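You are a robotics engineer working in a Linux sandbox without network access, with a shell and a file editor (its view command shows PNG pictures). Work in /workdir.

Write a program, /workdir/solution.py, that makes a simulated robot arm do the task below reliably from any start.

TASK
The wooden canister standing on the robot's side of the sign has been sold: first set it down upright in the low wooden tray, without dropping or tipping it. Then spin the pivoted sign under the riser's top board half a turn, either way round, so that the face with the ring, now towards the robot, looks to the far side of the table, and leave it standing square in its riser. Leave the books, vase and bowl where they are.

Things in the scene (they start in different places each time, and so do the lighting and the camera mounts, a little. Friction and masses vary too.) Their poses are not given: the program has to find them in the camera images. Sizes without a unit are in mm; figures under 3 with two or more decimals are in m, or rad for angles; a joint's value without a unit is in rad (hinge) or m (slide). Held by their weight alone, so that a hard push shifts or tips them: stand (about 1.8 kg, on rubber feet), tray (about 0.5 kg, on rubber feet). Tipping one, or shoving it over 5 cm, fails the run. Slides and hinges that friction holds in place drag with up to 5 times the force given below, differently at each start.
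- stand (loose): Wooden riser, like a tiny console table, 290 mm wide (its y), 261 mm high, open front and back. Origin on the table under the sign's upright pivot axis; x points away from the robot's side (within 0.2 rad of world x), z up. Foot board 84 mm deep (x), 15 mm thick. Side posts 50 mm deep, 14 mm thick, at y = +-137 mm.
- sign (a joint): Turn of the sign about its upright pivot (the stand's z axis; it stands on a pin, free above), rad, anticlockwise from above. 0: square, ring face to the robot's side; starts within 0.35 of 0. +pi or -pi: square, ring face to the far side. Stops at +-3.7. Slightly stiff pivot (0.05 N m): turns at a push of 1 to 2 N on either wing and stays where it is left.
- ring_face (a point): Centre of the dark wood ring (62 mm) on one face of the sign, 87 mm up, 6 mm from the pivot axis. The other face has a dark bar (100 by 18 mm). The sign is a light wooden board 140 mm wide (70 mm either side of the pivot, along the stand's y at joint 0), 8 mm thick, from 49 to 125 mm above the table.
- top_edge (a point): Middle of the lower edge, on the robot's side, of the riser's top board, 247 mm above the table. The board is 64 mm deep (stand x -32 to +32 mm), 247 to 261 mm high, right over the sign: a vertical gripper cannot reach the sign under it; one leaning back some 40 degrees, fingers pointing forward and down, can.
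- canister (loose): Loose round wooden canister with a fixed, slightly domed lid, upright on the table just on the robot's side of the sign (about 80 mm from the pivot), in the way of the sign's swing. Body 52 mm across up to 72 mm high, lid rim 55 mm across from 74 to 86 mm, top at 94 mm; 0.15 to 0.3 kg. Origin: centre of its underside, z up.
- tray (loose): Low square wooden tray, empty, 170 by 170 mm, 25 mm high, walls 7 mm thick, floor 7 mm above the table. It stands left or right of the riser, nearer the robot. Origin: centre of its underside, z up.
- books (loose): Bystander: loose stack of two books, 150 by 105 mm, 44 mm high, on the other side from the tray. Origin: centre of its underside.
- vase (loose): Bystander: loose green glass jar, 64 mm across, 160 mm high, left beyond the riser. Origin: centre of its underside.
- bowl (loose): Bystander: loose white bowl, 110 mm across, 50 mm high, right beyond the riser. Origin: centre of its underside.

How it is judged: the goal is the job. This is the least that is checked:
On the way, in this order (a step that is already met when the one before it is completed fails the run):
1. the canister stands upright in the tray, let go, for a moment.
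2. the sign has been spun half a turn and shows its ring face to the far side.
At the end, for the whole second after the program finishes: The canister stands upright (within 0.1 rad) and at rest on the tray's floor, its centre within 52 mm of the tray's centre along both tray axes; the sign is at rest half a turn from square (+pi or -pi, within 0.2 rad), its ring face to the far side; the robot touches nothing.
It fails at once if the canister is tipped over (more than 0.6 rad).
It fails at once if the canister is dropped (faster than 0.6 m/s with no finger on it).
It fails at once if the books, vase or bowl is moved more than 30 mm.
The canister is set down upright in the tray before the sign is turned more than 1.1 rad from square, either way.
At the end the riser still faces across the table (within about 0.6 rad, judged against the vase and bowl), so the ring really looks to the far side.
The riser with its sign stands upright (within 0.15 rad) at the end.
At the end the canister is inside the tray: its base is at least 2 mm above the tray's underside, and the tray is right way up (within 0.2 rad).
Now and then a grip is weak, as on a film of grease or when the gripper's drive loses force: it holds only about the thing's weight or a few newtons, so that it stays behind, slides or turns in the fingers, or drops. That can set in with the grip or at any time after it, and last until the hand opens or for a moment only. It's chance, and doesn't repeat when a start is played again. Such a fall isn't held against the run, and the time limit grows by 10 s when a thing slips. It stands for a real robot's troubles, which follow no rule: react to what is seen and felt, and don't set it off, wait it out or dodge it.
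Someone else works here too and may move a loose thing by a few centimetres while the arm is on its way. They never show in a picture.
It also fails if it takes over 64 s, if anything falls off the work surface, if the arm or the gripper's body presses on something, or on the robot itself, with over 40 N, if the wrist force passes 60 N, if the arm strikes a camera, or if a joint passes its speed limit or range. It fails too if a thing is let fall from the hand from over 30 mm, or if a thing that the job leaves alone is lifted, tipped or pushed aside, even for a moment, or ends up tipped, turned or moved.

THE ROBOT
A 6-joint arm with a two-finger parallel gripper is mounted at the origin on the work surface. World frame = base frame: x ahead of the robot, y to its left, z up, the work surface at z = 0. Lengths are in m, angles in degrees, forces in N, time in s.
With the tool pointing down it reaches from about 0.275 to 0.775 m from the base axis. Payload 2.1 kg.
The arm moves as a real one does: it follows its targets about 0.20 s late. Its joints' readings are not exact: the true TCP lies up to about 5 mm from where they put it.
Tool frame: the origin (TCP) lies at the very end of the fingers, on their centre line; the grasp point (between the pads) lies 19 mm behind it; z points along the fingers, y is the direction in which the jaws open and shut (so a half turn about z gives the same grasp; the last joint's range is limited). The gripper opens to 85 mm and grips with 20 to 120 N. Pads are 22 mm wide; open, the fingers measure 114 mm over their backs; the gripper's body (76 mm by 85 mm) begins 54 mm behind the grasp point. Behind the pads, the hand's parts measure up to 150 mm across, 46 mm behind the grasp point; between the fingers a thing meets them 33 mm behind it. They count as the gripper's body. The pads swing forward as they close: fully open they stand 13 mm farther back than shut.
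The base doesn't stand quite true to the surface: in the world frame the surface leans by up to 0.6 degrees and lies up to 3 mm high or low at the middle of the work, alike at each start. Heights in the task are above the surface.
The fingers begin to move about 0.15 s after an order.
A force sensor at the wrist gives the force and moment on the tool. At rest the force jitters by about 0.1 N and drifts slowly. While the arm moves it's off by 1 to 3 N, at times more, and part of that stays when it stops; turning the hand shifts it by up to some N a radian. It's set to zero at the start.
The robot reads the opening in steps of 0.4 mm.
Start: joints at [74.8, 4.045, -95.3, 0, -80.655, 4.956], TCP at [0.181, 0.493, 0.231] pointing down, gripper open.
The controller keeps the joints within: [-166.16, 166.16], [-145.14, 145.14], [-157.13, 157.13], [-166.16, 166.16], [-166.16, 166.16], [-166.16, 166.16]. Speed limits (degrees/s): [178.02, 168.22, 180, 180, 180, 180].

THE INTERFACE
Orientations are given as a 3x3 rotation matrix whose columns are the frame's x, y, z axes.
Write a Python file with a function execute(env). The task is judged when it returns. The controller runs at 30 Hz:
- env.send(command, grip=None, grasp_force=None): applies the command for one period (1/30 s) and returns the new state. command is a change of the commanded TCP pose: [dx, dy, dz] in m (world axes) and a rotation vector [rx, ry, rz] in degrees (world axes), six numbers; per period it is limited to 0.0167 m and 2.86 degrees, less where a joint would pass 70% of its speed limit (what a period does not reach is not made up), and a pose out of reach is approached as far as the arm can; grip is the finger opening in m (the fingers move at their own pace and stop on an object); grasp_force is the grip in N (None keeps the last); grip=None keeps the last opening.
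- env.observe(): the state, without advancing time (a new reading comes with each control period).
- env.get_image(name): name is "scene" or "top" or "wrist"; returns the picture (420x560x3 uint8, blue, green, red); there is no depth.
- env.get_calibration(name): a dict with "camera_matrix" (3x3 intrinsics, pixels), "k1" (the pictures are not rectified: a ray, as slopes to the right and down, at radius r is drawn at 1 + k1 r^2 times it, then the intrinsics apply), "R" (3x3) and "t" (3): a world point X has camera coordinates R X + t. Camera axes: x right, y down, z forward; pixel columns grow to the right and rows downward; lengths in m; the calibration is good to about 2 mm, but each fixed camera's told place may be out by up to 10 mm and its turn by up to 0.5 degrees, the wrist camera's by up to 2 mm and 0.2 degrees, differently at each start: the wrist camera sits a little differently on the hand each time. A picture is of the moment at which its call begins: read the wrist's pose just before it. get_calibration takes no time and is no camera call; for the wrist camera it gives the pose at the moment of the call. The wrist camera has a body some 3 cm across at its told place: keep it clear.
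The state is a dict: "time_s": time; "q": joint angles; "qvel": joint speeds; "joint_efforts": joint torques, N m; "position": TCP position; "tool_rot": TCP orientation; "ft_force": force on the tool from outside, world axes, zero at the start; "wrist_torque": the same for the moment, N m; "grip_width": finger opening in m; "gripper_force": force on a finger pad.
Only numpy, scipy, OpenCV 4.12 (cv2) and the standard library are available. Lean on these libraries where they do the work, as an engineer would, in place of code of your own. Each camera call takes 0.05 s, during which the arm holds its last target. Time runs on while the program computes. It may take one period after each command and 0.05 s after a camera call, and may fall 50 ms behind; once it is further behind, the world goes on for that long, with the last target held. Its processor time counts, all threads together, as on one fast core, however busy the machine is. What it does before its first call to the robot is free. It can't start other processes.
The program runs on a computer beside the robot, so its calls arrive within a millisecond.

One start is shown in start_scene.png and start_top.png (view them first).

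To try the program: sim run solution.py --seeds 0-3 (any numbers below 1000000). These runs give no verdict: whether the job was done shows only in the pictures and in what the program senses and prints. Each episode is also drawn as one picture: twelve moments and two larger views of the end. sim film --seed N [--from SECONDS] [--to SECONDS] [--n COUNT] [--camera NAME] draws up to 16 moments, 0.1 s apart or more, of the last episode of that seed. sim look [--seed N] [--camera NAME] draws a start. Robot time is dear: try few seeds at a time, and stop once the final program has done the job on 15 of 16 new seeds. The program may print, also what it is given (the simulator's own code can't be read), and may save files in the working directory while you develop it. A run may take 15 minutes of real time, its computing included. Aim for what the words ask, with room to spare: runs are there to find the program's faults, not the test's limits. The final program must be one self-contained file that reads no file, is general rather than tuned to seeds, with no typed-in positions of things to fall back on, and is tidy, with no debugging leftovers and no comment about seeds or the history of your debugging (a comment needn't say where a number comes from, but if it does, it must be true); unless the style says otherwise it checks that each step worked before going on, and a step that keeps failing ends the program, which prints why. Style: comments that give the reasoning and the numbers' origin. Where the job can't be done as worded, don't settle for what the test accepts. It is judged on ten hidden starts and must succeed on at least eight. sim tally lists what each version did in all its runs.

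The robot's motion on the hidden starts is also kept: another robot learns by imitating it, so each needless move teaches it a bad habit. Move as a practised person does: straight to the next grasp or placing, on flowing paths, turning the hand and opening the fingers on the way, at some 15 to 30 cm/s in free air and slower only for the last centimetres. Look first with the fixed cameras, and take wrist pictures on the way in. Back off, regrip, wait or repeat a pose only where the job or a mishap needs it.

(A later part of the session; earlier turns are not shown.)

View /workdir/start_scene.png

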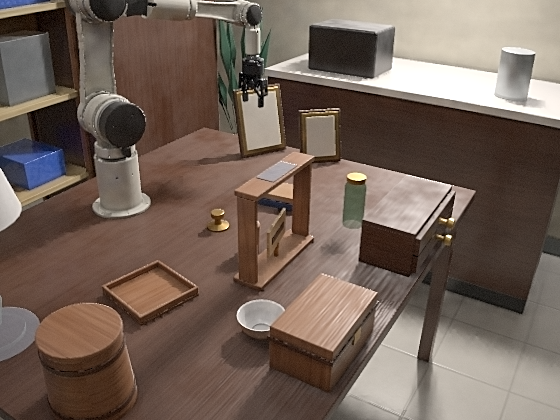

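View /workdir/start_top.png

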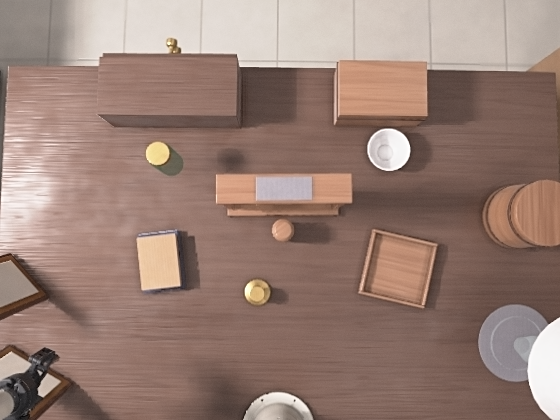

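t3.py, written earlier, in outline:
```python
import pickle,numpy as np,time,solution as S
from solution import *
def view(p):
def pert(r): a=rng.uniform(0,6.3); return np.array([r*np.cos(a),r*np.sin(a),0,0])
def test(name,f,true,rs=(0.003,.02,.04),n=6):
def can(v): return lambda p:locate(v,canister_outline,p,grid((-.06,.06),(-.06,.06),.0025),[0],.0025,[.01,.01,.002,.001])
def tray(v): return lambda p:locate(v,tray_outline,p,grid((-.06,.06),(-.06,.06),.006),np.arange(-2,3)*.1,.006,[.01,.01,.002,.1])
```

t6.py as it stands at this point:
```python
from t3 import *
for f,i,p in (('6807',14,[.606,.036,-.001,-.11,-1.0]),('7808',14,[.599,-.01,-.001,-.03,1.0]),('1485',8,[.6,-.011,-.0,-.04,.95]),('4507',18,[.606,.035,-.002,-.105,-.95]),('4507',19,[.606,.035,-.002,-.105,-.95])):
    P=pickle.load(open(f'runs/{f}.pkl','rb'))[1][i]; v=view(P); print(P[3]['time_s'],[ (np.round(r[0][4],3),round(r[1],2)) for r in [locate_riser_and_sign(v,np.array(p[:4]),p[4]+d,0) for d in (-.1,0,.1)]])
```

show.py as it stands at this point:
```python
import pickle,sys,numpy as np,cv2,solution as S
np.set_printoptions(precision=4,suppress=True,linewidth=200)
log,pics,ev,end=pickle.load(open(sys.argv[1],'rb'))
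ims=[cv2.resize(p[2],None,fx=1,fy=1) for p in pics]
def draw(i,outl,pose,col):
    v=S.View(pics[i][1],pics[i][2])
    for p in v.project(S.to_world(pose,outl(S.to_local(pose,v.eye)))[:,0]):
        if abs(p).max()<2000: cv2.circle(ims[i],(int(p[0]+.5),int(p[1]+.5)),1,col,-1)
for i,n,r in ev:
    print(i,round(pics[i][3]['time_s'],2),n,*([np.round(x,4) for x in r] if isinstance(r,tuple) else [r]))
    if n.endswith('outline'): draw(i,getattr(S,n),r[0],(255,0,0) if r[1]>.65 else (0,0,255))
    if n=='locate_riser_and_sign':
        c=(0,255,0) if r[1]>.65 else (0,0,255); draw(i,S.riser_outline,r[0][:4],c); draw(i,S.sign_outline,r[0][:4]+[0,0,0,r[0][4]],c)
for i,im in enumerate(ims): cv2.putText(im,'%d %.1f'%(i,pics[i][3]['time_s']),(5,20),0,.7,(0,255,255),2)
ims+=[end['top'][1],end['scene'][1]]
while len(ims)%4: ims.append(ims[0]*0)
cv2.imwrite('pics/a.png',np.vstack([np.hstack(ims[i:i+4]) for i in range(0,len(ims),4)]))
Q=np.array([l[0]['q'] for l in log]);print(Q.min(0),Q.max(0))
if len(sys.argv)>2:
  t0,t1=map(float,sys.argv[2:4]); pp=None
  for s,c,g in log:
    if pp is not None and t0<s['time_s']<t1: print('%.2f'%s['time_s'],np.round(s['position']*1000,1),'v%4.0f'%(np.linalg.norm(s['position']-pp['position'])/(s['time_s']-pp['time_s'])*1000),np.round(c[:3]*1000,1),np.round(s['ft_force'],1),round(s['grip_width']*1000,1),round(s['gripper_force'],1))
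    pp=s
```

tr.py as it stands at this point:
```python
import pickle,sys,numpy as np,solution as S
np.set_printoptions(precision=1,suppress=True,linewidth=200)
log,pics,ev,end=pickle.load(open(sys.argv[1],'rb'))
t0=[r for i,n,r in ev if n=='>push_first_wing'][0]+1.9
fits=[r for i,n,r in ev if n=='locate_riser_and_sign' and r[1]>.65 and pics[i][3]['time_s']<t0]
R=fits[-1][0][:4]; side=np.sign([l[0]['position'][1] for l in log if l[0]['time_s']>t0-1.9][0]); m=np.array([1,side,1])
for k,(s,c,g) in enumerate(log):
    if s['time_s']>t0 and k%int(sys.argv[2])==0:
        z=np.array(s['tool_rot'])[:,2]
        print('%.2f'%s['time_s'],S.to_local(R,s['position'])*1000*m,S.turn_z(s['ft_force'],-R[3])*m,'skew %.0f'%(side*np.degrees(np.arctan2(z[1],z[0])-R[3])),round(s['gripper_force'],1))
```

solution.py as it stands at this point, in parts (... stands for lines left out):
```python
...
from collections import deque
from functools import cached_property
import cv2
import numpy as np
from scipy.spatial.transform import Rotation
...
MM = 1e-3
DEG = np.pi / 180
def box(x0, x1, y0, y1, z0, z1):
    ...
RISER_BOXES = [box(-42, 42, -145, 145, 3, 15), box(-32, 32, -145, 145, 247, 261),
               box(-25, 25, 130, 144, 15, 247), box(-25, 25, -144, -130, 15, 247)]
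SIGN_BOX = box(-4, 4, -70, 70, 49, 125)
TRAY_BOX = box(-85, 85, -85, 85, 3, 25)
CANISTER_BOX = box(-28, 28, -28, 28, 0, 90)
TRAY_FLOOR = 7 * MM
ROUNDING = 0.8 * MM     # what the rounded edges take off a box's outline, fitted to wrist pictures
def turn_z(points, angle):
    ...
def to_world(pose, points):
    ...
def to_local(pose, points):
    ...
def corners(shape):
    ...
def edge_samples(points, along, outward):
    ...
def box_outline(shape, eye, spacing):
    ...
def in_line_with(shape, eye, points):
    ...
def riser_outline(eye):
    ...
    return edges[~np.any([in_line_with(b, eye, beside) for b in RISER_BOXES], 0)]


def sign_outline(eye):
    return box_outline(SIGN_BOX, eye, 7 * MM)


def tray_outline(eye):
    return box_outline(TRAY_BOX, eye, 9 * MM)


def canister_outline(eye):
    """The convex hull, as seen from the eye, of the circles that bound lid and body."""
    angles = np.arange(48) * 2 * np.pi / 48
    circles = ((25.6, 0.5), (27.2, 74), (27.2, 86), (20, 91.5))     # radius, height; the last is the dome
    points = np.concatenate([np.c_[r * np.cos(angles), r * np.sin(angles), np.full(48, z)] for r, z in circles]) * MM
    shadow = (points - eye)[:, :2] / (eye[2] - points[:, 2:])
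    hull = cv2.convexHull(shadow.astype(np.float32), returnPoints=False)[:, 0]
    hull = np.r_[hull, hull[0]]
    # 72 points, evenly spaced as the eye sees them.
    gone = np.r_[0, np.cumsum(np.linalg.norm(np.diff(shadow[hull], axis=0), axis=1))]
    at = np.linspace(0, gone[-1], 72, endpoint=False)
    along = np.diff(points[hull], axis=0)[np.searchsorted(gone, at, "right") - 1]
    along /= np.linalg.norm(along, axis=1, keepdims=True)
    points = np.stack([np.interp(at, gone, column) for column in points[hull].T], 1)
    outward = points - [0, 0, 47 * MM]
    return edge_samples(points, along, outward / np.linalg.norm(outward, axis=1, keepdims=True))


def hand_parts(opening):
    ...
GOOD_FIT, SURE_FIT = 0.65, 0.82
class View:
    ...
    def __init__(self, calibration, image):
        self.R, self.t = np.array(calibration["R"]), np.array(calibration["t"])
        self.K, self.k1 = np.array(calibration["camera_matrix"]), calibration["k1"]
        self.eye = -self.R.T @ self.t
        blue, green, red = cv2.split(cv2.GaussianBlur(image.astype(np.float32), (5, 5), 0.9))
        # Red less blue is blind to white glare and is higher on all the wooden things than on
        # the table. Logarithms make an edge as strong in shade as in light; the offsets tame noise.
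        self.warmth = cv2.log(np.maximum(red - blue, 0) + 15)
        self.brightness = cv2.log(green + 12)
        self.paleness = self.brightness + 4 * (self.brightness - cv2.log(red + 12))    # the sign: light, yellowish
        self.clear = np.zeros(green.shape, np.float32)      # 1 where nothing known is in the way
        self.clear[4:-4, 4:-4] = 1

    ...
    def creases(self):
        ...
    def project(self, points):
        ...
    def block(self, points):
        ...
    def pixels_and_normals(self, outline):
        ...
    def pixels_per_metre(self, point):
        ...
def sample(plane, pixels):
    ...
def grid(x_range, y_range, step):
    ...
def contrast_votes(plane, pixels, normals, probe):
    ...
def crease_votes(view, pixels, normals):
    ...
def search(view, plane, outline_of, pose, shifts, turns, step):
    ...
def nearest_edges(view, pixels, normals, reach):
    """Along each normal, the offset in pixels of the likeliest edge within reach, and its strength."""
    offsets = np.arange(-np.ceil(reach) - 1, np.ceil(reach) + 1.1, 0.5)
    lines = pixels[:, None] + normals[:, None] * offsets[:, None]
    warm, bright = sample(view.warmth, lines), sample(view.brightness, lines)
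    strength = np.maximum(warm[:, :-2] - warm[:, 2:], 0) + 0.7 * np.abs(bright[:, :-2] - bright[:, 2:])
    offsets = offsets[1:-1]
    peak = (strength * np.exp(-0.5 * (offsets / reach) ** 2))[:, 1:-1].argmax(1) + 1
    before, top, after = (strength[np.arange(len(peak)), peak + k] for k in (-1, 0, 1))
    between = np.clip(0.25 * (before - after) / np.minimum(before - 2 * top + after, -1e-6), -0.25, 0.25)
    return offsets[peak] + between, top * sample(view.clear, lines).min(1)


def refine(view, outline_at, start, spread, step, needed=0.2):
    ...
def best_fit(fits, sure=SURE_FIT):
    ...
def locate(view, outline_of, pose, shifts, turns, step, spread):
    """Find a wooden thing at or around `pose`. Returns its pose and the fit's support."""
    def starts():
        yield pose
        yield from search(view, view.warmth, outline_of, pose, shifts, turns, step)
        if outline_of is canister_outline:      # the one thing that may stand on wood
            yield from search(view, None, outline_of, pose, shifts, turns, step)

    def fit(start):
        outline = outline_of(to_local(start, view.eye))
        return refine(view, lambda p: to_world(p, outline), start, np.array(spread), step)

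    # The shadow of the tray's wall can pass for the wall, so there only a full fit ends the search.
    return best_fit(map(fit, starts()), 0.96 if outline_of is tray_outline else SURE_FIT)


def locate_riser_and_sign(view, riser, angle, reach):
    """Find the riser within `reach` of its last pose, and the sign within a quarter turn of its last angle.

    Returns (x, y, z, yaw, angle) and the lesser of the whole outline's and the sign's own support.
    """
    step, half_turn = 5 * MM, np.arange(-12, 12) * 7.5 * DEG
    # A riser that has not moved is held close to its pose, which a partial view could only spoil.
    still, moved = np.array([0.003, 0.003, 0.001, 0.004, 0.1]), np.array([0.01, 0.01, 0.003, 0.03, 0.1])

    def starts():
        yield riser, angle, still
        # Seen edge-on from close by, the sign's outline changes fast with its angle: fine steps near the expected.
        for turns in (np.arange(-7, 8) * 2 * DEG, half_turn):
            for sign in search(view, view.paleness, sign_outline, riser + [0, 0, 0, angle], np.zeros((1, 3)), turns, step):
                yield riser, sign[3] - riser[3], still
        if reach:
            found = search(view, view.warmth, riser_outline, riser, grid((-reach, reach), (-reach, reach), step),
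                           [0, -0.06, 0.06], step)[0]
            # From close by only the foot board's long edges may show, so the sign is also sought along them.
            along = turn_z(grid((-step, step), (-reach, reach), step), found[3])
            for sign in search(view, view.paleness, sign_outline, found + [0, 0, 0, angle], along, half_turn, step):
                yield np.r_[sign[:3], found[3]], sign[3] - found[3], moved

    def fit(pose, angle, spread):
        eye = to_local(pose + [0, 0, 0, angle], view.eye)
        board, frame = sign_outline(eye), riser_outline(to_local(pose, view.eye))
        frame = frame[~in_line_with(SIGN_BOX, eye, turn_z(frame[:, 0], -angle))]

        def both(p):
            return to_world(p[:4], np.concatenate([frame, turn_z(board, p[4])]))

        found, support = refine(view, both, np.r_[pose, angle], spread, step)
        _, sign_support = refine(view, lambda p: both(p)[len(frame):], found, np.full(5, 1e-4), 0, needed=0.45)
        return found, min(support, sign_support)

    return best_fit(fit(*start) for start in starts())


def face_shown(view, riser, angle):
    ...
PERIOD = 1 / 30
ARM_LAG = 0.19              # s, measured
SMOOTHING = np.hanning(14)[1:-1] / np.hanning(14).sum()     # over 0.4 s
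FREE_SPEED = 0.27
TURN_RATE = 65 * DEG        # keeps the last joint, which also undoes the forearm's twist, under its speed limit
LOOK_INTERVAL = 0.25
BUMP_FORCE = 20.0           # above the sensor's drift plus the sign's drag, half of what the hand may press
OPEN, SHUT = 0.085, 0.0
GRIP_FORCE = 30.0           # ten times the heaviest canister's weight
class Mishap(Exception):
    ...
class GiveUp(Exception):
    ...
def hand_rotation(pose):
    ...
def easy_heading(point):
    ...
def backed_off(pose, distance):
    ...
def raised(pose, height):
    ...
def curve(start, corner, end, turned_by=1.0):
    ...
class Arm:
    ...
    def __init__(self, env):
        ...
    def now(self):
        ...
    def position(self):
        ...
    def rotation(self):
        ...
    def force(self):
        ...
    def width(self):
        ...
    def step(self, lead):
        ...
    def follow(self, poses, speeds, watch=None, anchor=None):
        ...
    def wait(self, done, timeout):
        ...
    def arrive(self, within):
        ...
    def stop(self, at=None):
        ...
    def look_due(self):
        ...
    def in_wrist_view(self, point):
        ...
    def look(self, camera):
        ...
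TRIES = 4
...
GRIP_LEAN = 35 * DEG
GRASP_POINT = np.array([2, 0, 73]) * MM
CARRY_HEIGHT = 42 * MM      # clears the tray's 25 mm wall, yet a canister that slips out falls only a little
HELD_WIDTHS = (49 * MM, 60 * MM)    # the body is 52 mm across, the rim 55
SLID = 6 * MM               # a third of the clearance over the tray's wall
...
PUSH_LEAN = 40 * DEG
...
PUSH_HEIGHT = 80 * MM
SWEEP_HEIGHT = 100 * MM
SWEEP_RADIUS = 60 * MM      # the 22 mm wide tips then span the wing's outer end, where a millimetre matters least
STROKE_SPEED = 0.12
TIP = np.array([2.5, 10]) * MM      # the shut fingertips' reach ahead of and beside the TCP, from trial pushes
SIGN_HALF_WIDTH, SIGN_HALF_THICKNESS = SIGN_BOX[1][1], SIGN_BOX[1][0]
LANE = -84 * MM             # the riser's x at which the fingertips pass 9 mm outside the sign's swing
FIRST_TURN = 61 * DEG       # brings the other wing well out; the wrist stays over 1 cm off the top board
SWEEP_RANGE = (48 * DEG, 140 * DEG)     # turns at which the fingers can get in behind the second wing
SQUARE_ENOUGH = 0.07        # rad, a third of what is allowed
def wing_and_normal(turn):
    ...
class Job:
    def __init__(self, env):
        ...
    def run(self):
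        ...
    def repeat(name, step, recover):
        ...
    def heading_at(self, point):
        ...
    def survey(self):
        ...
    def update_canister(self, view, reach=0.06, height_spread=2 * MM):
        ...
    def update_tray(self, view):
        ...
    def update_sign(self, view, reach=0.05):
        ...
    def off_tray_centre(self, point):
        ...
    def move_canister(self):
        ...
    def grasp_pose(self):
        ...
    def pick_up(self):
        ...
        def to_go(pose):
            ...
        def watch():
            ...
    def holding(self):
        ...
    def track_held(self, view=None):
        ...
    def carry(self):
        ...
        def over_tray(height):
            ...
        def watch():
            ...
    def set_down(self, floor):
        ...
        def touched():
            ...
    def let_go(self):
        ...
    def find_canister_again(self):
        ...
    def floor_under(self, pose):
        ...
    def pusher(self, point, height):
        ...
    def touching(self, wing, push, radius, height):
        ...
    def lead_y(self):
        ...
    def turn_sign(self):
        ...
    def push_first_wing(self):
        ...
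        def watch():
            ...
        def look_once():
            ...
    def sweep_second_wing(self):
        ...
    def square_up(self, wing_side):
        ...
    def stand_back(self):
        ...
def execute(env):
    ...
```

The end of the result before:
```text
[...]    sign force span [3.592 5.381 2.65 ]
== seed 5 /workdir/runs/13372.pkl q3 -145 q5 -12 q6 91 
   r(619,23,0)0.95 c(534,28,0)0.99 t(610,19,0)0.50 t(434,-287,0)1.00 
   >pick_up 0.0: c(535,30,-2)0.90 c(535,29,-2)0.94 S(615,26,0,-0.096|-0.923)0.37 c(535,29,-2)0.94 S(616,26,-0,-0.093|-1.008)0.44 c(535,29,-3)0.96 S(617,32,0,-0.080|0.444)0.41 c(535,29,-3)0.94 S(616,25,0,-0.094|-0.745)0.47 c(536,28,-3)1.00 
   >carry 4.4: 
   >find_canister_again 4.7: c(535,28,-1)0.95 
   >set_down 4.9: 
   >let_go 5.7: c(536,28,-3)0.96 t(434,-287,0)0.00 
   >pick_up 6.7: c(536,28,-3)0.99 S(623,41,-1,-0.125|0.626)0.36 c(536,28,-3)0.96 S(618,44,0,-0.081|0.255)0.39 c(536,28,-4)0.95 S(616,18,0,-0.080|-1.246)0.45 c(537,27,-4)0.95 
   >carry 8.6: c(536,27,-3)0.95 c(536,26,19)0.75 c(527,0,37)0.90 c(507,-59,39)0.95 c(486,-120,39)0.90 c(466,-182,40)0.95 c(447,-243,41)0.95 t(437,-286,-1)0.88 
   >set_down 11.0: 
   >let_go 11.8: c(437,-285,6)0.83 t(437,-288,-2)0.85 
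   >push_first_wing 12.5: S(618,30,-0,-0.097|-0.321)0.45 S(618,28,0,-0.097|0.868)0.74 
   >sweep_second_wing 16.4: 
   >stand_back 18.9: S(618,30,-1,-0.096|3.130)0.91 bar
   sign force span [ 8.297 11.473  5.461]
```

```bash
cd /workdir; python3 show.py runs/13372.pkl 4.2 4.9 | tail -18; cat > pick.py <<'E'
import pickle,sys,numpy as np,cv2,solution as S
ims=[]
for a in sys.argv[1:]:
  f,idx=a.split(':'); log,pics,ev,end=pickle.load(open(f'runs/{f}.pkl','rb'))
  sg=[(i,r) for i,n,r in ev if n=='locate_riser_and_sign']
  for k in map(int,idx.split(',')):
    i,r=sg[k]; im=pics[i][2].copy(); v=S.View(pics[i][1],im)
    for ol,pose in ((S.riser_outline,r[0][:4]),(S.sign_outline,r[0][:4]+[0,0,0,r[0][4]])):
      for p in v.project(S.to_world(pose,ol(S.to_local(pose,v.eye)))[:,0]):
        if abs(p).max()<2000: cv2.circle(im,(int(p[0]+.5),int(p[1]+.5)),1,(0,255,0) if r[1]>.65 else (0,0,255),-1)
    cv2.putText(im,'%s %d pic%d %.2f'%(f,k,i,r[1]),(5,410),0,.6,(0,255,255),2); ims.append(im)
while len(ims)%4: ims.append(ims[0]*0)
cv2.imwrite('pics/a.png',np.vstack([np.hstack(ims[i:i+4]) for i in range(0,len(ims),4)]))
E
python3 pick.py 8771:1,3,4,5,7,8 10772:1,3,4,5 13372:0,2,6,7 9770:3,4
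```

View /workdir/pics/a.png

```text
4.28 [548.4  30.3  54.1] v  11 [0. 0. 0.] [-1.  -1.2  0.1] 70.5 0.0
4.31 [548.6  30.4  54.3] v   9 [0. 0. 0.] [-1.2 -1.5  0.4] 65.9 0.0
4.34 [548.8  30.4  54.5] v   8 [0. 0. 0.] [-0.8 -1.2  0.6] 60.9 0.0
4.38 [548.9  30.4  54.6] v   4 [0. 0. 0.] [-1.7 -0.9  1.1] 56.2 0.8
4.41 [549.3  30.5  54.9] v  15 [0. 0. 0.] [-0.7  0.3  3.3] 53.4 31.0
4.49 [549.4  30.5  54.9] v   1 [0. 0. 0.] [-1.9 -1.7  4.4] 53.4 31.9
4.53 [549.4  30.5  54.9] v   1 [0.  0.  0.2] [-2.3 -1.9  4.9] 53.4 31.9
4.56 [549.5  30.5  54.9] v   1 [0.  0.  0.5] [-2.5 -1.8  5.6] 53.4 32.0
4.59 [549.4  30.5  54.8] v   4 [0. 0. 1.] [-1.2 -1.4  0.3] 53.4 30.5
4.62 [549.4  30.4  54.8] v   1 [0.  0.  1.6] [-0.7 -1.2  0.9] 53.4 29.3
4.66 [549.3  30.4  54.7] v   4 [0.  0.  2.3] [-0.6 -1.3  1. ] 53.8 17.5
4.69 [548.9  30.4  54.5] v  11 [0. 0. 3.] [-0.5 -1.   0.6] 53.8 8.2
4.72 [548.5  30.3  54.6] v  13 [0. 0. 0.] [-0.6 -1.4 -0.8] 54.1 6.6
4.76 [548.1  30.3  55.1] v  20 [0. 0. 0.] [-0.7 -1.  -0.8] 54.1 6.0
4.79 [547.9  30.2  56.2] v  34 [0. 0. 0.] [-1.1 -1.6 -1. ] 54.1 5.8
4.83 [548.   30.3  57.8] v  47 [0. 0. 0.] [-1.3 -1.1 -1. ] 54.1 5.7
4.86 [548.4  30.3  59.4] v  50 [0. 0. 0.] [-1.1 -1.  -0. ] 54.1 5.6
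4.89 [548.8  30.4  60.8] v  43 [0. 0. 0.] [-1.2 -1.2 -0.7] 54.1 5.5
```

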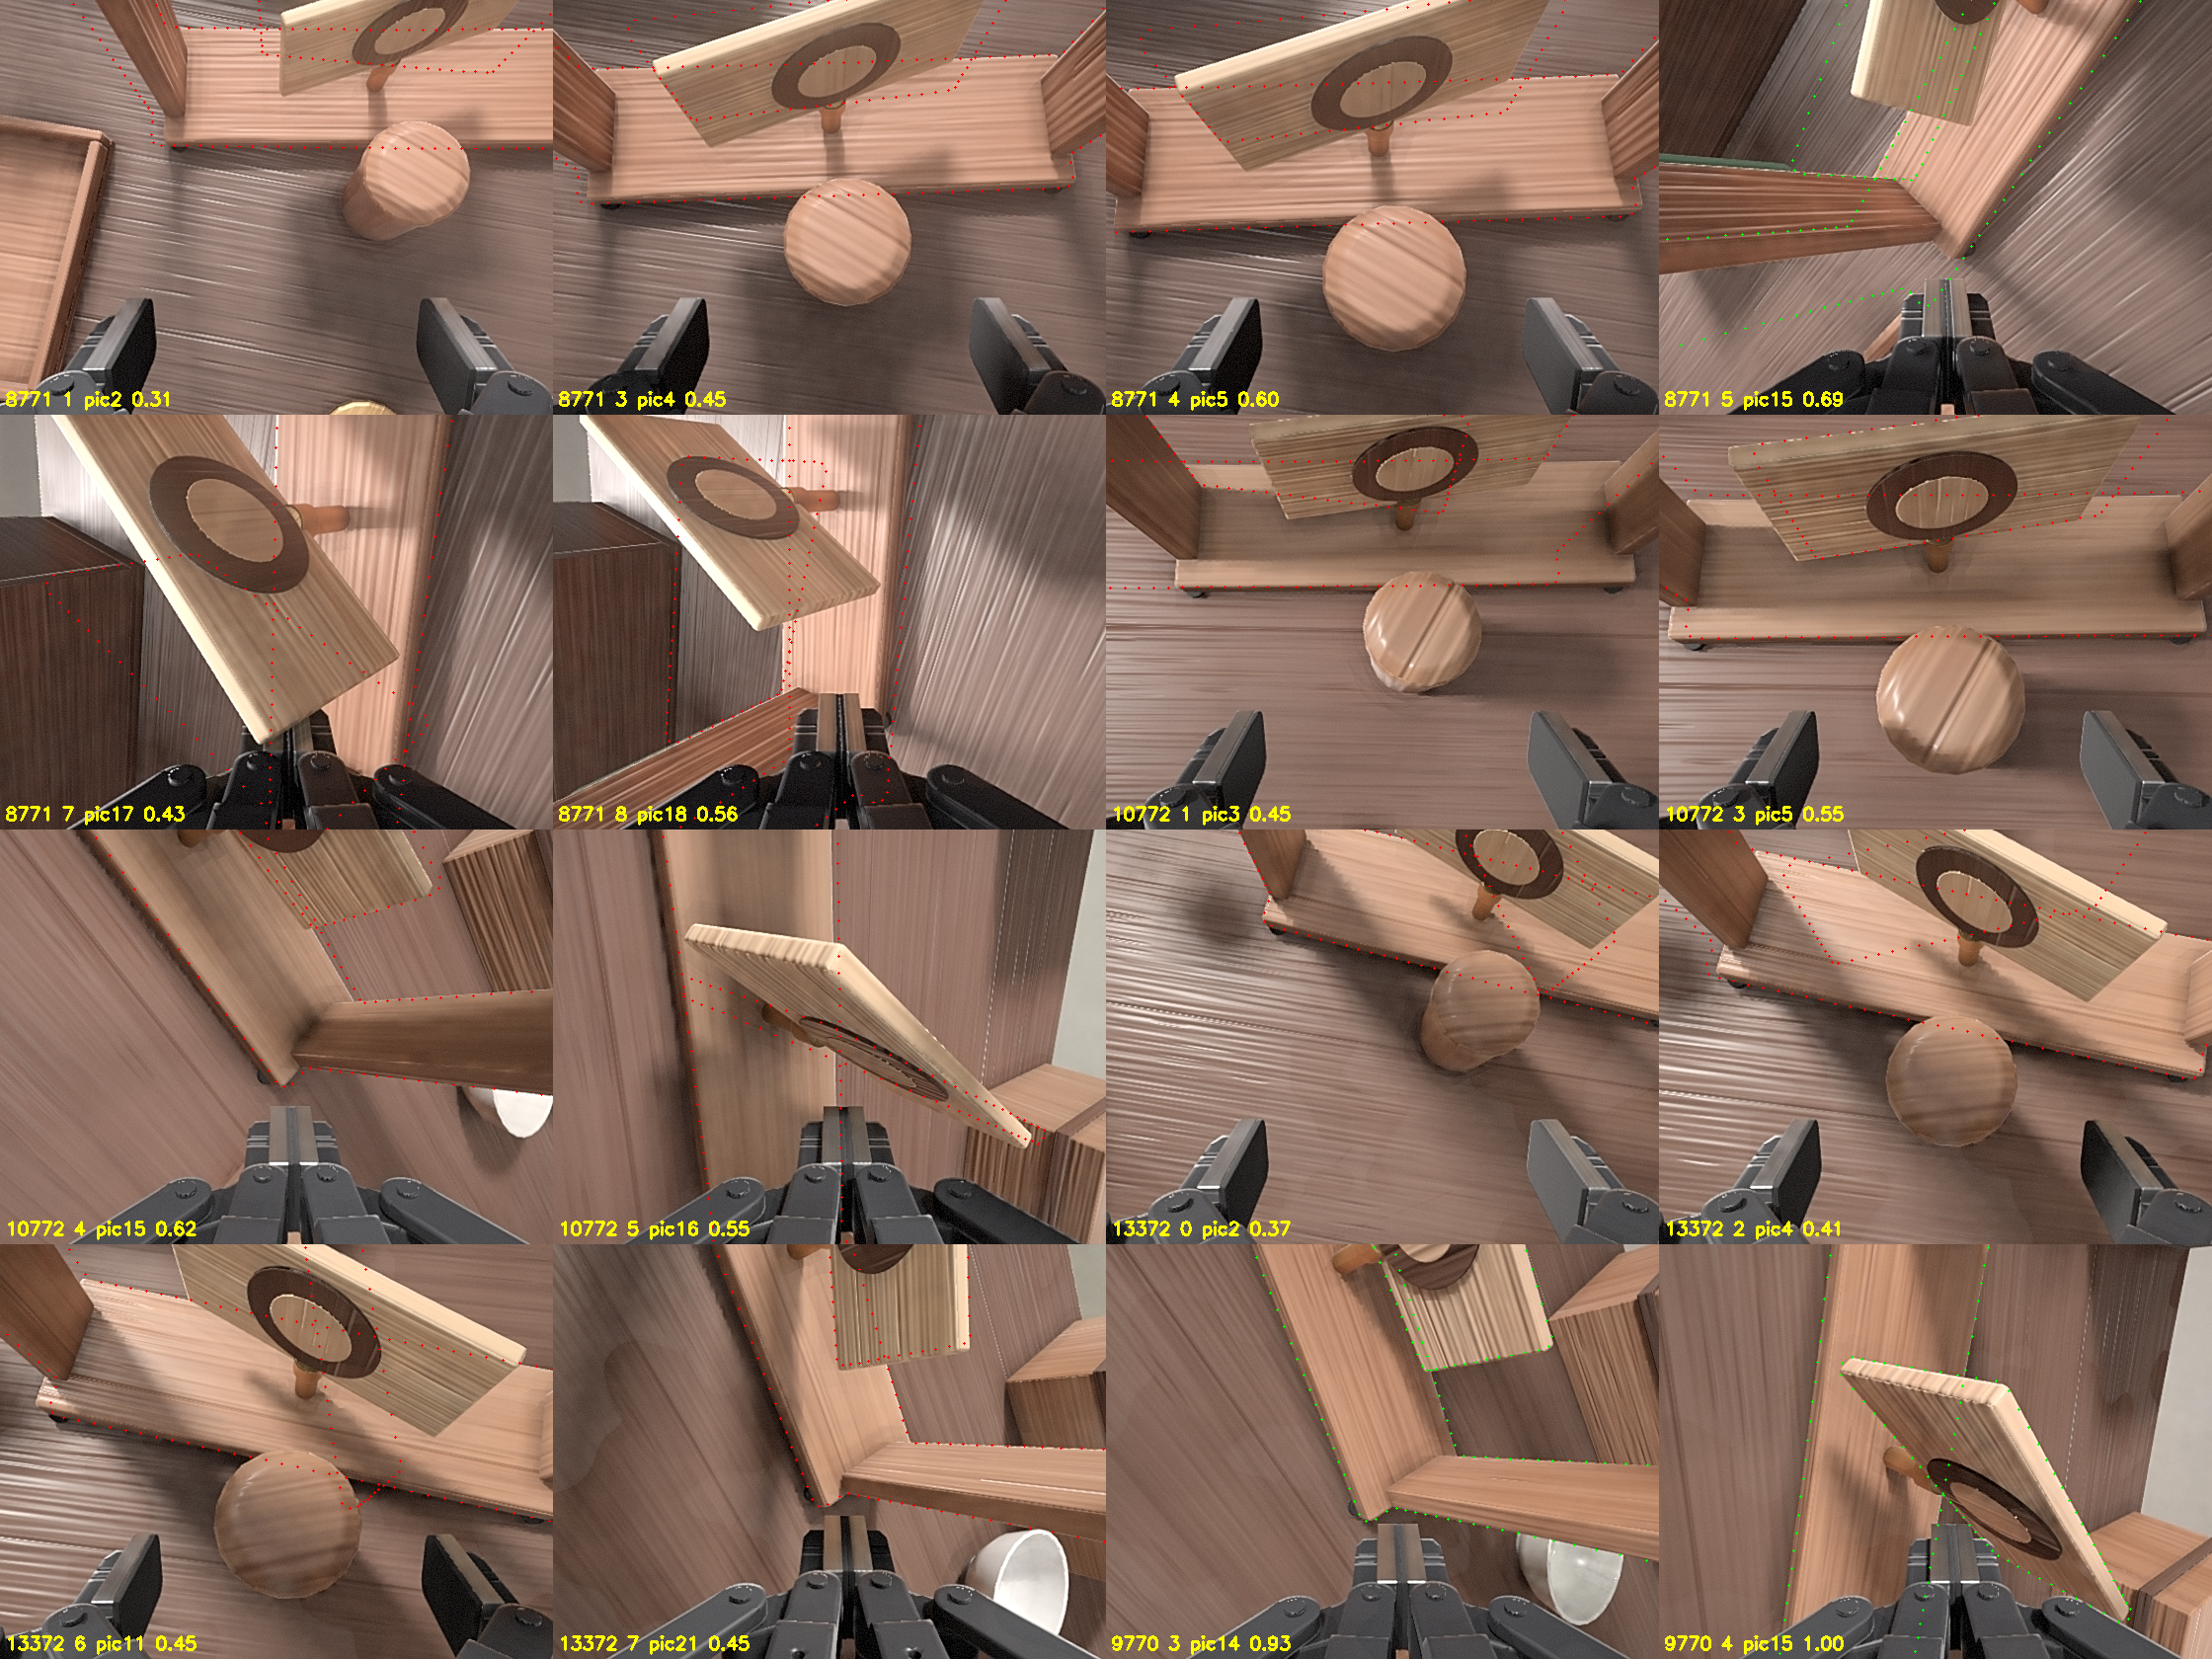

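```bash
cd /workdir; python3 - <<'E'
s=open('solution.py').read()
def rep(a,b):
    global s
    assert a in s,a
    s=s.replace(a,b)
rep('''        self.paleness = self.brightness + 4 * (self.brightness - cv2.log(red + 12))    # the sign: light, yellowish
''','''        # Hue, which neither shade nor glare changes: the sign is yellower than the riser and the table.
        self.yellowness = 3 * (green - blue) / (np.maximum(red - blue, 0) + 15)
''')
a=s.index("    step, half_turn = 5 * MM"); b=s.index("    def fit(pose, angle, spread)")
s=s[:a]+'''    step = 5 * MM
    # Seen edge-on from close by, the sign's outline changes fast with its angle: fine steps near the expected.
    near, any_turn = np.arange(-7, 8) * 2 * DEG, np.arange(-18, 18) * 5 * DEG
    # A riser that has not moved is held close to its pose, which a partial view could only spoil.
    still, moved = np.array([0.003, 0.003, 0.001, 0.004, 0.1]), np.array([0.01, 0.01, 0.003, 0.02, 0.1])

    def with_sign(pose, turns, spread):
        signs = search(view, view.yellowness, sign_outline, pose + [0, 0, 0, angle], np.zeros((1, 3)), turns, step)
        return pose, signs[0][3] - pose[3], spread

    def starts():
        yield riser, angle, still
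        yield with_sign(riser, near, still)
        if reach:
            shifts = grid((-reach, reach), (-reach, reach), step)
            for pose in search(view, view.warmth, riser_outline, riser, shifts, [-0.06, 0, 0.06], step):
                frame = riser_outline(to_local(pose, view.eye))
                pose, _ = refine(view, lambda p: to_world(p, frame), pose, moved[:4], 2 * step)
                yield with_sign(pose, any_turn, moved)
        yield with_sign(riser, any_turn, still)

'''+s[b:]
rep('''    offsets = offsets[1:-1]
''','''    offsets = offsets[1:-1]
''')
open('solution.py','w').write(s)
E
cat > t7.py <<'E'
from t3 import *
import sys
# replay the sign looks of recorded runs as a chain, then again from displaced priors
for f in sys.argv[1:]:
    log,pics,ev,end=pickle.load(open(f'runs/{f}.pkl','rb'))
    R=ev[0][2][0].copy(); ang=0; can=None; phase=''; k=0; print('==',f,R)
    side=np.sign(max([e for e in ev[:4] if e[1]=='tray_outline'],key=lambda e:e[2][1])[2][0][1])
    for i,n,r in ev:
        if n[0]=='>':
            if n=='>stand_back' and phase=='>sweep_second_wing': ang=-side*np.pi
            phase=n
        if n=='canister_outline': can=r[0]
        if n!='locate_riser_and_sign': continue
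        v=view(pics[i]); reach=.05
        if phase=='>pick_up': v.block(to_world(can,corners(CANISTER_BOX)))
        if phase=='>push_first_wing' and abs(to_local(R,pics[i][3]['position'])[1])<.04: reach=0; ang=-side*1.0
        t=time.process_time(); p,s=locate_riser_and_sign(v,R,ang,reach); t=time.process_time()-t
        if s>.65: R,ang=p[:4],p[4]
        o=[locate_riser_and_sign(v,R+pert(.03)+[0,0,0,rng.uniform(-.08,.08)],ang+.1,reach) for _ in range(5)] if reach else []
        print(phase[:6],i,p,'%.2f %.0fms |'%(s,t*1000),' '.join('%.0f/%.2f'%(np.linalg.norm(q[:2]-R[:2])*1000,u) for q,u in o))
E
OMP_NUM_THREADS=1 python3 t7.py 9770 8771 11774 10772 12368 13372 7808 6807
```

```text
== 9770 [ 0.615  -0.0186  0.0003 -0.2003]
>pick_ 2 [ 0.604  -0.0153  0.0001 -0.1848  0.1027] 0.86 58ms | 0/0.86 0/0.86 0/0.86 0/0.86 0/0.86
>pick_ 3 [ 0.6041 -0.016   0.0002 -0.1849  0.1053] 0.84 6ms | 0/0.86 0/0.86 0/0.86 0/0.86 0/0.86
>pick_ 4 [ 0.6041 -0.0169  0.0002 -0.1848  0.1038] 0.87 7ms | 0/0.89 0/0.89 0/0.89 0/0.89 0/0.87
>push_ 14 [ 0.6053 -0.0161 -0.0014 -0.1803  0.1051] 0.83 47ms | 0/0.87 0/0.76 0/0.83 0/0.87 0/0.83
>push_ 15 [ 0.6072 -0.0169 -0.0004 -0.1805  0.9092] 0.98 18ms | 
>stand 16 [ 0.606  -0.0158 -0.0001 -0.1818  3.1429] 0.98 6ms | 16/0.81 31/0.72 0/0.97 0/0.97 0/0.96
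== 8771 [0.5951 0.0478 0.0001 0.1807]
>pick_ 1 [0.5968 0.0401 0.0008 0.1571 0.3606] 0.80 89ms | 4/0.56 2/0.69 3/0.62 2/0.73 2/0.73
>pick_ 2 [ 0.5979  0.04   -0.002   0.1859  0.3313] 0.84 47ms | 4/0.53 4/0.64 4/0.64 1/0.81 2/0.68
>pick_ 3 [ 0.5977  0.0403 -0.0021  0.185   0.3235] 0.91 9ms | 0/0.91 0/0.91 0/0.91 0/0.91 0/0.91
>pick_ 4 [ 0.5975  0.0404 -0.0021  0.1857  0.3229] 0.88 8ms | 0/0.88 0/0.88 0/0.90 0/0.94 0/0.90
>pick_ 5 [ 0.5977  0.0401 -0.0024  0.1862  0.3177] 0.90 7ms | 0/0.93 0/0.92 0/0.92 0/0.93 0/0.92
>push_ 15 [ 0.599   0.0406 -0.0021  0.1837  0.2969] 0.83 8ms | 2/0.87 2/0.87 2/0.87 2/0.87 2/0.87
>push_ 16 [ 0.5993  0.0406 -0.0017  0.182   0.3137] 0.86 6ms | 2/0.94 2/0.94 2/0.94 2/0.94 1/0.87
>push_ 17 [ 0.607   0.0294 -0.0012  0.1839  0.8252] 1.00 53ms | 29/0.56 8/0.49 32/0.44 27/0.53 3/0.72
>stand 18 [ 0.608   0.0292 -0.0012  0.1815  1.0325] 0.86 22ms | 1/0.79 1/0.79 1/0.79 1/0.86 1/0.83
>stand 19 [ 0.6083  0.0291 -0.0012  0.18    1.0265] 0.83 7ms | 2/0.61 4/0.74 4/0.74 3/0.74 3/0.74
>stand 20 [ 0.6081  0.0289 -0.0011  0.1791  1.0256] 0.86 9ms | 2/0.79 3/0.86 2/0.86 4/0.74 4/0.74
== 11774 [ 0.5965 -0.0158  0.0001 -0.1676]
>pick_ 2 [ 0.5855 -0.0146 -0.0043 -0.1566 -0.3114] 0.74 106ms | 0/0.77 0/0.71 0/0.74 0/0.80 0/0.80
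>pick_ 3 [ 0.5848 -0.0145 -0.0047 -0.1521 -0.2837] 0.77 105ms | 0/0.72 0/0.74 0/0.77 0/0.74 0/0.77
>pick_ 4 [ 0.5846 -0.0142 -0.0044 -0.1525 -0.2819] 0.96 8ms | 0/0.88 0/0.90 0/0.90 0/0.88 0/0.90
>push_ 14 [ 0.5847 -0.0152 -0.0039 -0.1529 -0.259 ] 0.90 8ms | 0/0.94 0/0.94 1/0.83 0/0.94 1/0.83
>push_ 15 [ 0.5862 -0.0153 -0.0028 -0.1536  0.9594] 0.84 8ms | 
>stand 16 [ 0.586  -0.016  -0.002  -0.1555  3.1706] 0.90 8ms | 5/0.76 36/0.74 19/0.72 12/0.80 1/0.93
== 10772 [ 0.5775 -0.0281  0.0001  0.0323]
>pick_ 2 [ 0.5762 -0.0168 -0.0042  0.042   0.1009] 0.76 111ms | 2/0.51 2/0.49 2/0.49 2/0.51 28/0.35
>pick_ 3 [ 0.5745 -0.0175 -0.0039  0.0412  0.1392] 0.82 48ms | 0/0.80 0/0.80 0/0.80 0/0.77 0/0.77
>pick_ 4 [ 0.5747 -0.0177 -0.0037  0.0411  0.1377] 0.78 115ms | 0/0.80 0/0.82 0/0.80 0/0.82 0/0.78
>pick_ 5 [ 0.5746 -0.0177 -0.0036  0.0398  0.1329] 0.81 108ms | 0/0.79 0/0.77 0/0.77 0/0.78 0/0.79
>push_ 15 [ 0.5768 -0.0203 -0.0035  0.0392  0.1327] 0.80 101ms | 1/0.76 1/0.73 1/0.69 1/0.69 1/0.69
>push_ 16 [ 0.5775 -0.0201 -0.0035  0.0391  0.8563] 0.81 36ms | 
>push_ 17 [ 0.5792 -0.0208 -0.0037  0.0393  0.8509] 0.68 36ms | 
>stand 18 [ 0.5826 -0.0214 -0.0074  0.0312  0.8354] 0.73 84ms | 25/0.54 25/0.34 26/0.54 32/0.42 11/0.50
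>stand 19 [ 0.582  -0.0233 -0.0068  0.0318  3.1289] 0.86 6ms | 2/0.91 2/0.88 36/0.72 2/0.89 2/0.88
== 12368 [ 0.6206  0.0004 -0.     -0.1785]
>pick_ 2 [ 0.6253  0.0037  0.0002 -0.1767 -0.1036] 0.69 86ms | 3/0.63 3/0.63 3/0.63 3/0.63 3/0.67
>pick_ 3 [ 0.6267  0.0043 -0.0046 -0.1579 -0.1874] 0.78 90ms | 1/0.89 1/0.86 0/0.84 0/0.88 0/0.86
>pick_ 4 [ 0.6268  0.0042 -0.0045 -0.1567 -0.1903] 0.96 7ms | 0/0.92 0/0.93 0/0.93 0/0.92 0/0.93
>push_ 14 [ 0.6269  0.0044 -0.0038 -0.1588 -0.1955] 0.90 6ms | 1/0.90 1/0.90 1/0.90 1/0.90 1/0.90
>push_ 15 [ 0.6268  0.0042 -0.0039 -0.1593 -0.9804] 0.76 40ms | 
>stand 16 [ 0.6265  0.0042 -0.0032 -0.1608 -3.1671] 0.96 7ms | 1/0.97 1/0.97 1/0.97 1/0.97 1/0.97
== 13372 [ 0.6189  0.0233  0.     -0.099 ]
>pick_ 2 [ 0.6175  0.0282 -0.0005 -0.0985 -0.3209] 0.83 20ms | 3/0.65 3/0.65 3/0.65 3/0.68 3/0.68
>pick_ 3 [ 0.6176  0.0272 -0.0014 -0.0841 -0.3272] 0.94 48ms | 0/0.93 0/0.93 0/0.94 0/0.93 0/0.94
>pick_ 4 [ 0.6177  0.027  -0.0013 -0.0834 -0.3281] 0.91 7ms | 0/0.91 0/0.92 0/0.92 0/0.94 0/0.91
>pick_ 5 [ 0.6178  0.0269 -0.0012 -0.083  -0.3315] 0.93 7ms | 0/0.94 0/0.94 0/0.93 0/0.94 0/0.94
>pick_ 9 [ 0.6176  0.0268 -0.0012 -0.0835 -0.329 ] 0.90 8ms | 0/0.91 0/0.92 0/0.91 0/0.90 0/0.91
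>pick_ 10 [ 0.6176  0.0269 -0.0011 -0.0831 -0.3298] 0.91 7ms | 0/0.91 0/0.92 0/0.91 0/0.91 0/0.91
>pick_ 11 [ 0.6177  0.0269 -0.0011 -0.0829 -0.3317] 0.96 7ms | 0/0.96 0/0.96 0/0.96 0/0.96 0/0.96
>push_ 21 [ 0.6166  0.0294 -0.001  -0.0786 -0.3112] 0.56 85ms | 3/0.62 3/0.56 3/0.66 3/0.62 2/0.73
>push_ 22 [ 0.6179  0.0286 -0.0008 -0.0816  0.8583] 0.79 43ms | 
>stand 23 [ 0.6172  0.0305 -0.0004 -0.0819  3.1158] 0.96 7ms | 1/0.98 31/0.50 31/0.46 21/0.70 37/0.38
== 7808 [ 0.5997 -0.0167  0.0002 -0.0443]
>pick_ 1 [ 0.5985 -0.0092  0.0006 -0.0408 -0.0452] 0.59 78ms | 8/0.59 8/0.59 29/0.03 8/0.62 8/0.59
>pick_ 2 [ 0.5987 -0.0098 -0.     -0.0432 -0.0355] 0.84 17ms | 1/0.97 1/0.97 1/0.97 1/0.97 1/0.97
>pick_ 3 [ 0.5991 -0.0102 -0.0005 -0.0431 -0.032 ] 0.94 6ms | 0/0.96 0/0.96 0/0.96 0/0.96 0/0.96
>pick_ 4 [ 0.5994 -0.0104 -0.0004 -0.043  -0.0375] 0.91 7ms | 0/0.88 0/0.88 0/0.88 0/0.90 0/0.88
>push_ 14 [ 0.599  -0.01   -0.0008 -0.0326 -0.0312] 0.90 50ms | 0/0.90 0/0.90 0/0.90 0/0.90 0/0.90
>push_ 15 [ 0.6008 -0.01    0.     -0.034   0.9602] 0.80 38ms | 
>stand 16 [ 0.5991 -0.0092  0.0008 -0.0364  3.1211] 0.99 7ms | 0/0.97 21/0.84 0/0.97 0/0.97 0/0.97
== 6807 [ 0.6067  0.0281  0.     -0.1062]
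>pick_ 1 [ 0.6063  0.025  -0.0001 -0.1065  0.0713] 0.00 89ms | 29/0.21 29/0.14 31/0.21 29/0.14 33/0.17
>pick_ 2 [ 0.6058  0.0357 -0.0031 -0.1113  0.0184] 0.77 87ms | 1/0.61 1/0.62 1/0.65 1/0.64 1/0.62
>pick_ 3 [ 0.6056  0.0353 -0.0025 -0.1102  0.022 ] 0.87 8ms | 0/0.81 0/0.77 0/0.81 0/0.84 0/0.71
>pick_ 4 [ 0.6056  0.035  -0.002  -0.1086  0.0207] 0.86 8ms | 0/0.97 0/0.97 0/0.97 1/0.97 0/0.97
>push_ 13 [ 0.6058  0.0358 -0.0015 -0.1084  0.0025] 0.90 7ms | 4/0.76 4/0.76 4/0.76 1/0.87 1/0.90
>push_ 14 [ 0.6071  0.0357 -0.0018 -0.1089 -0.9507] 0.87 9ms | 
>stand 15 [ 0.6058  0.0353 -0.0013 -0.107  -0.9522] 0.66 105ms | 5/0.67 5/0.65 5/0.66 5/0.67 5/0.62
>stand 16 [ 0.6058  0.0353 -0.0006 -0.1064 -3.0755] 1.00 8ms | 7/0.69 28/0.71 7/0.69 42/0.78 33/0.71
```

```bash
cd /workdir; cp solution.py /tmp/s0.py; for w in 0 0.3 0.6; do python3 - <<E
s=open('/tmp/s0.py').read()
a='''    warm, bright = sample(view.warmth, lines), sample(view.brightness, lines)
    strength = np.maximum(warm[:, :-2] - warm[:, 2:], 0) + 0.7 * np.abs(bright[:, :-2] - bright[:, 2:])
'''
assert a in s
s=s.replace(a,'''    profiles = np.array([sample(plane, lines) for plane in (view.warmth, view.yellowness, view.brightness)])
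    warmer, yellower, brighter = profiles[..., :-2] - profiles[..., 2:]     # inside less outside
    strength = warmer.clip(0) + $w * yellower.clip(0) + 0.7 * np.abs(brighter)
''')
open('solution.py','w').write(s)
E
echo w=$w; OMP_NUM_THREADS=1 python3 t7.py 9770 8771 11774 10772 12368 13372 7808 6807 | grep '^>' | sed 's/.*\] //' | awk '{printf "%s ",$1; s+=$1; n++} END{print "\n mean",s/n}'; OMP_NUM_THREADS=1 python3 t3.py | grep -E '^(can|intray)' | grep -oE '[0-9]+/[0-9.]+' | awk -F/ '{if($1<4){a+=$2;n++}else{b+=$2;m++; if($2>.65)f++}} END{print a/n,n,b/m,m,f}'; done
```

```text
w=0
0.86 0.84 0.87 0.83 0.98 0.98 0.80 0.84 0.91 0.88 0.90 0.83 0.86 1.00 0.86 0.83 0.86 0.74 0.77 0.96 0.90 0.84 0.90 0.76 0.82 0.78 0.81 0.80 0.81 0.68 0.73 0.86 0.69 0.78 0.96 0.90 0.76 0.96 0.83 0.94 0.91 0.93 0.90 0.91 0.96 0.56 0.79 0.96 0.59 0.84 0.94 0.91 0.90 0.80 0.99 0.00 0.77 0.87 0.86 0.90 0.87 0.66 1.00 
 mean 0.836984
0.912243 379 0.535294 17 2
w=0.3
0.86 0.84 0.87 0.83 0.97 0.98 0.83 0.84 0.92 0.88 0.88 0.87 0.91 0.98 0.85 0.81 0.88 0.74 0.77 0.96 0.90 0.90 0.96 0.80 0.83 0.78 0.82 0.80 0.84 0.92 0.81 0.71 0.72 0.78 0.96 0.90 0.78 0.97 0.83 0.95 0.92 0.93 0.93 0.94 0.96 0.69 0.80 1.00 0.59 0.88 0.96 0.92 0.90 0.80 0.97 0.00 0.73 0.91 0.89 0.90 0.88 0.69 1.00 
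 mean 0.851111
0.918285 379 0.550588 17 5
w=0.6
0.86 0.84 0.87 0.83 0.96 0.98 0.83 0.91 0.92 0.88 0.87 0.87 0.91 0.97 0.86 0.83 0.85 0.74 0.77 0.94 0.87 0.88 0.96 0.83 0.80 0.82 0.87 0.76 0.89 0.94 0.81 0.93 0.69 0.80 0.90 0.90 0.75 0.99 0.83 0.94 0.94 0.93 0.92 0.94 0.96 0.73 0.80 0.98 0.59 0.84 0.96 0.92 0.90 0.82 0.99 0.00 0.78 0.90 0.85 0.90 0.87 0.72 0.99 
 mean 0.855238
0.920607 379 0.548235 17 5
```

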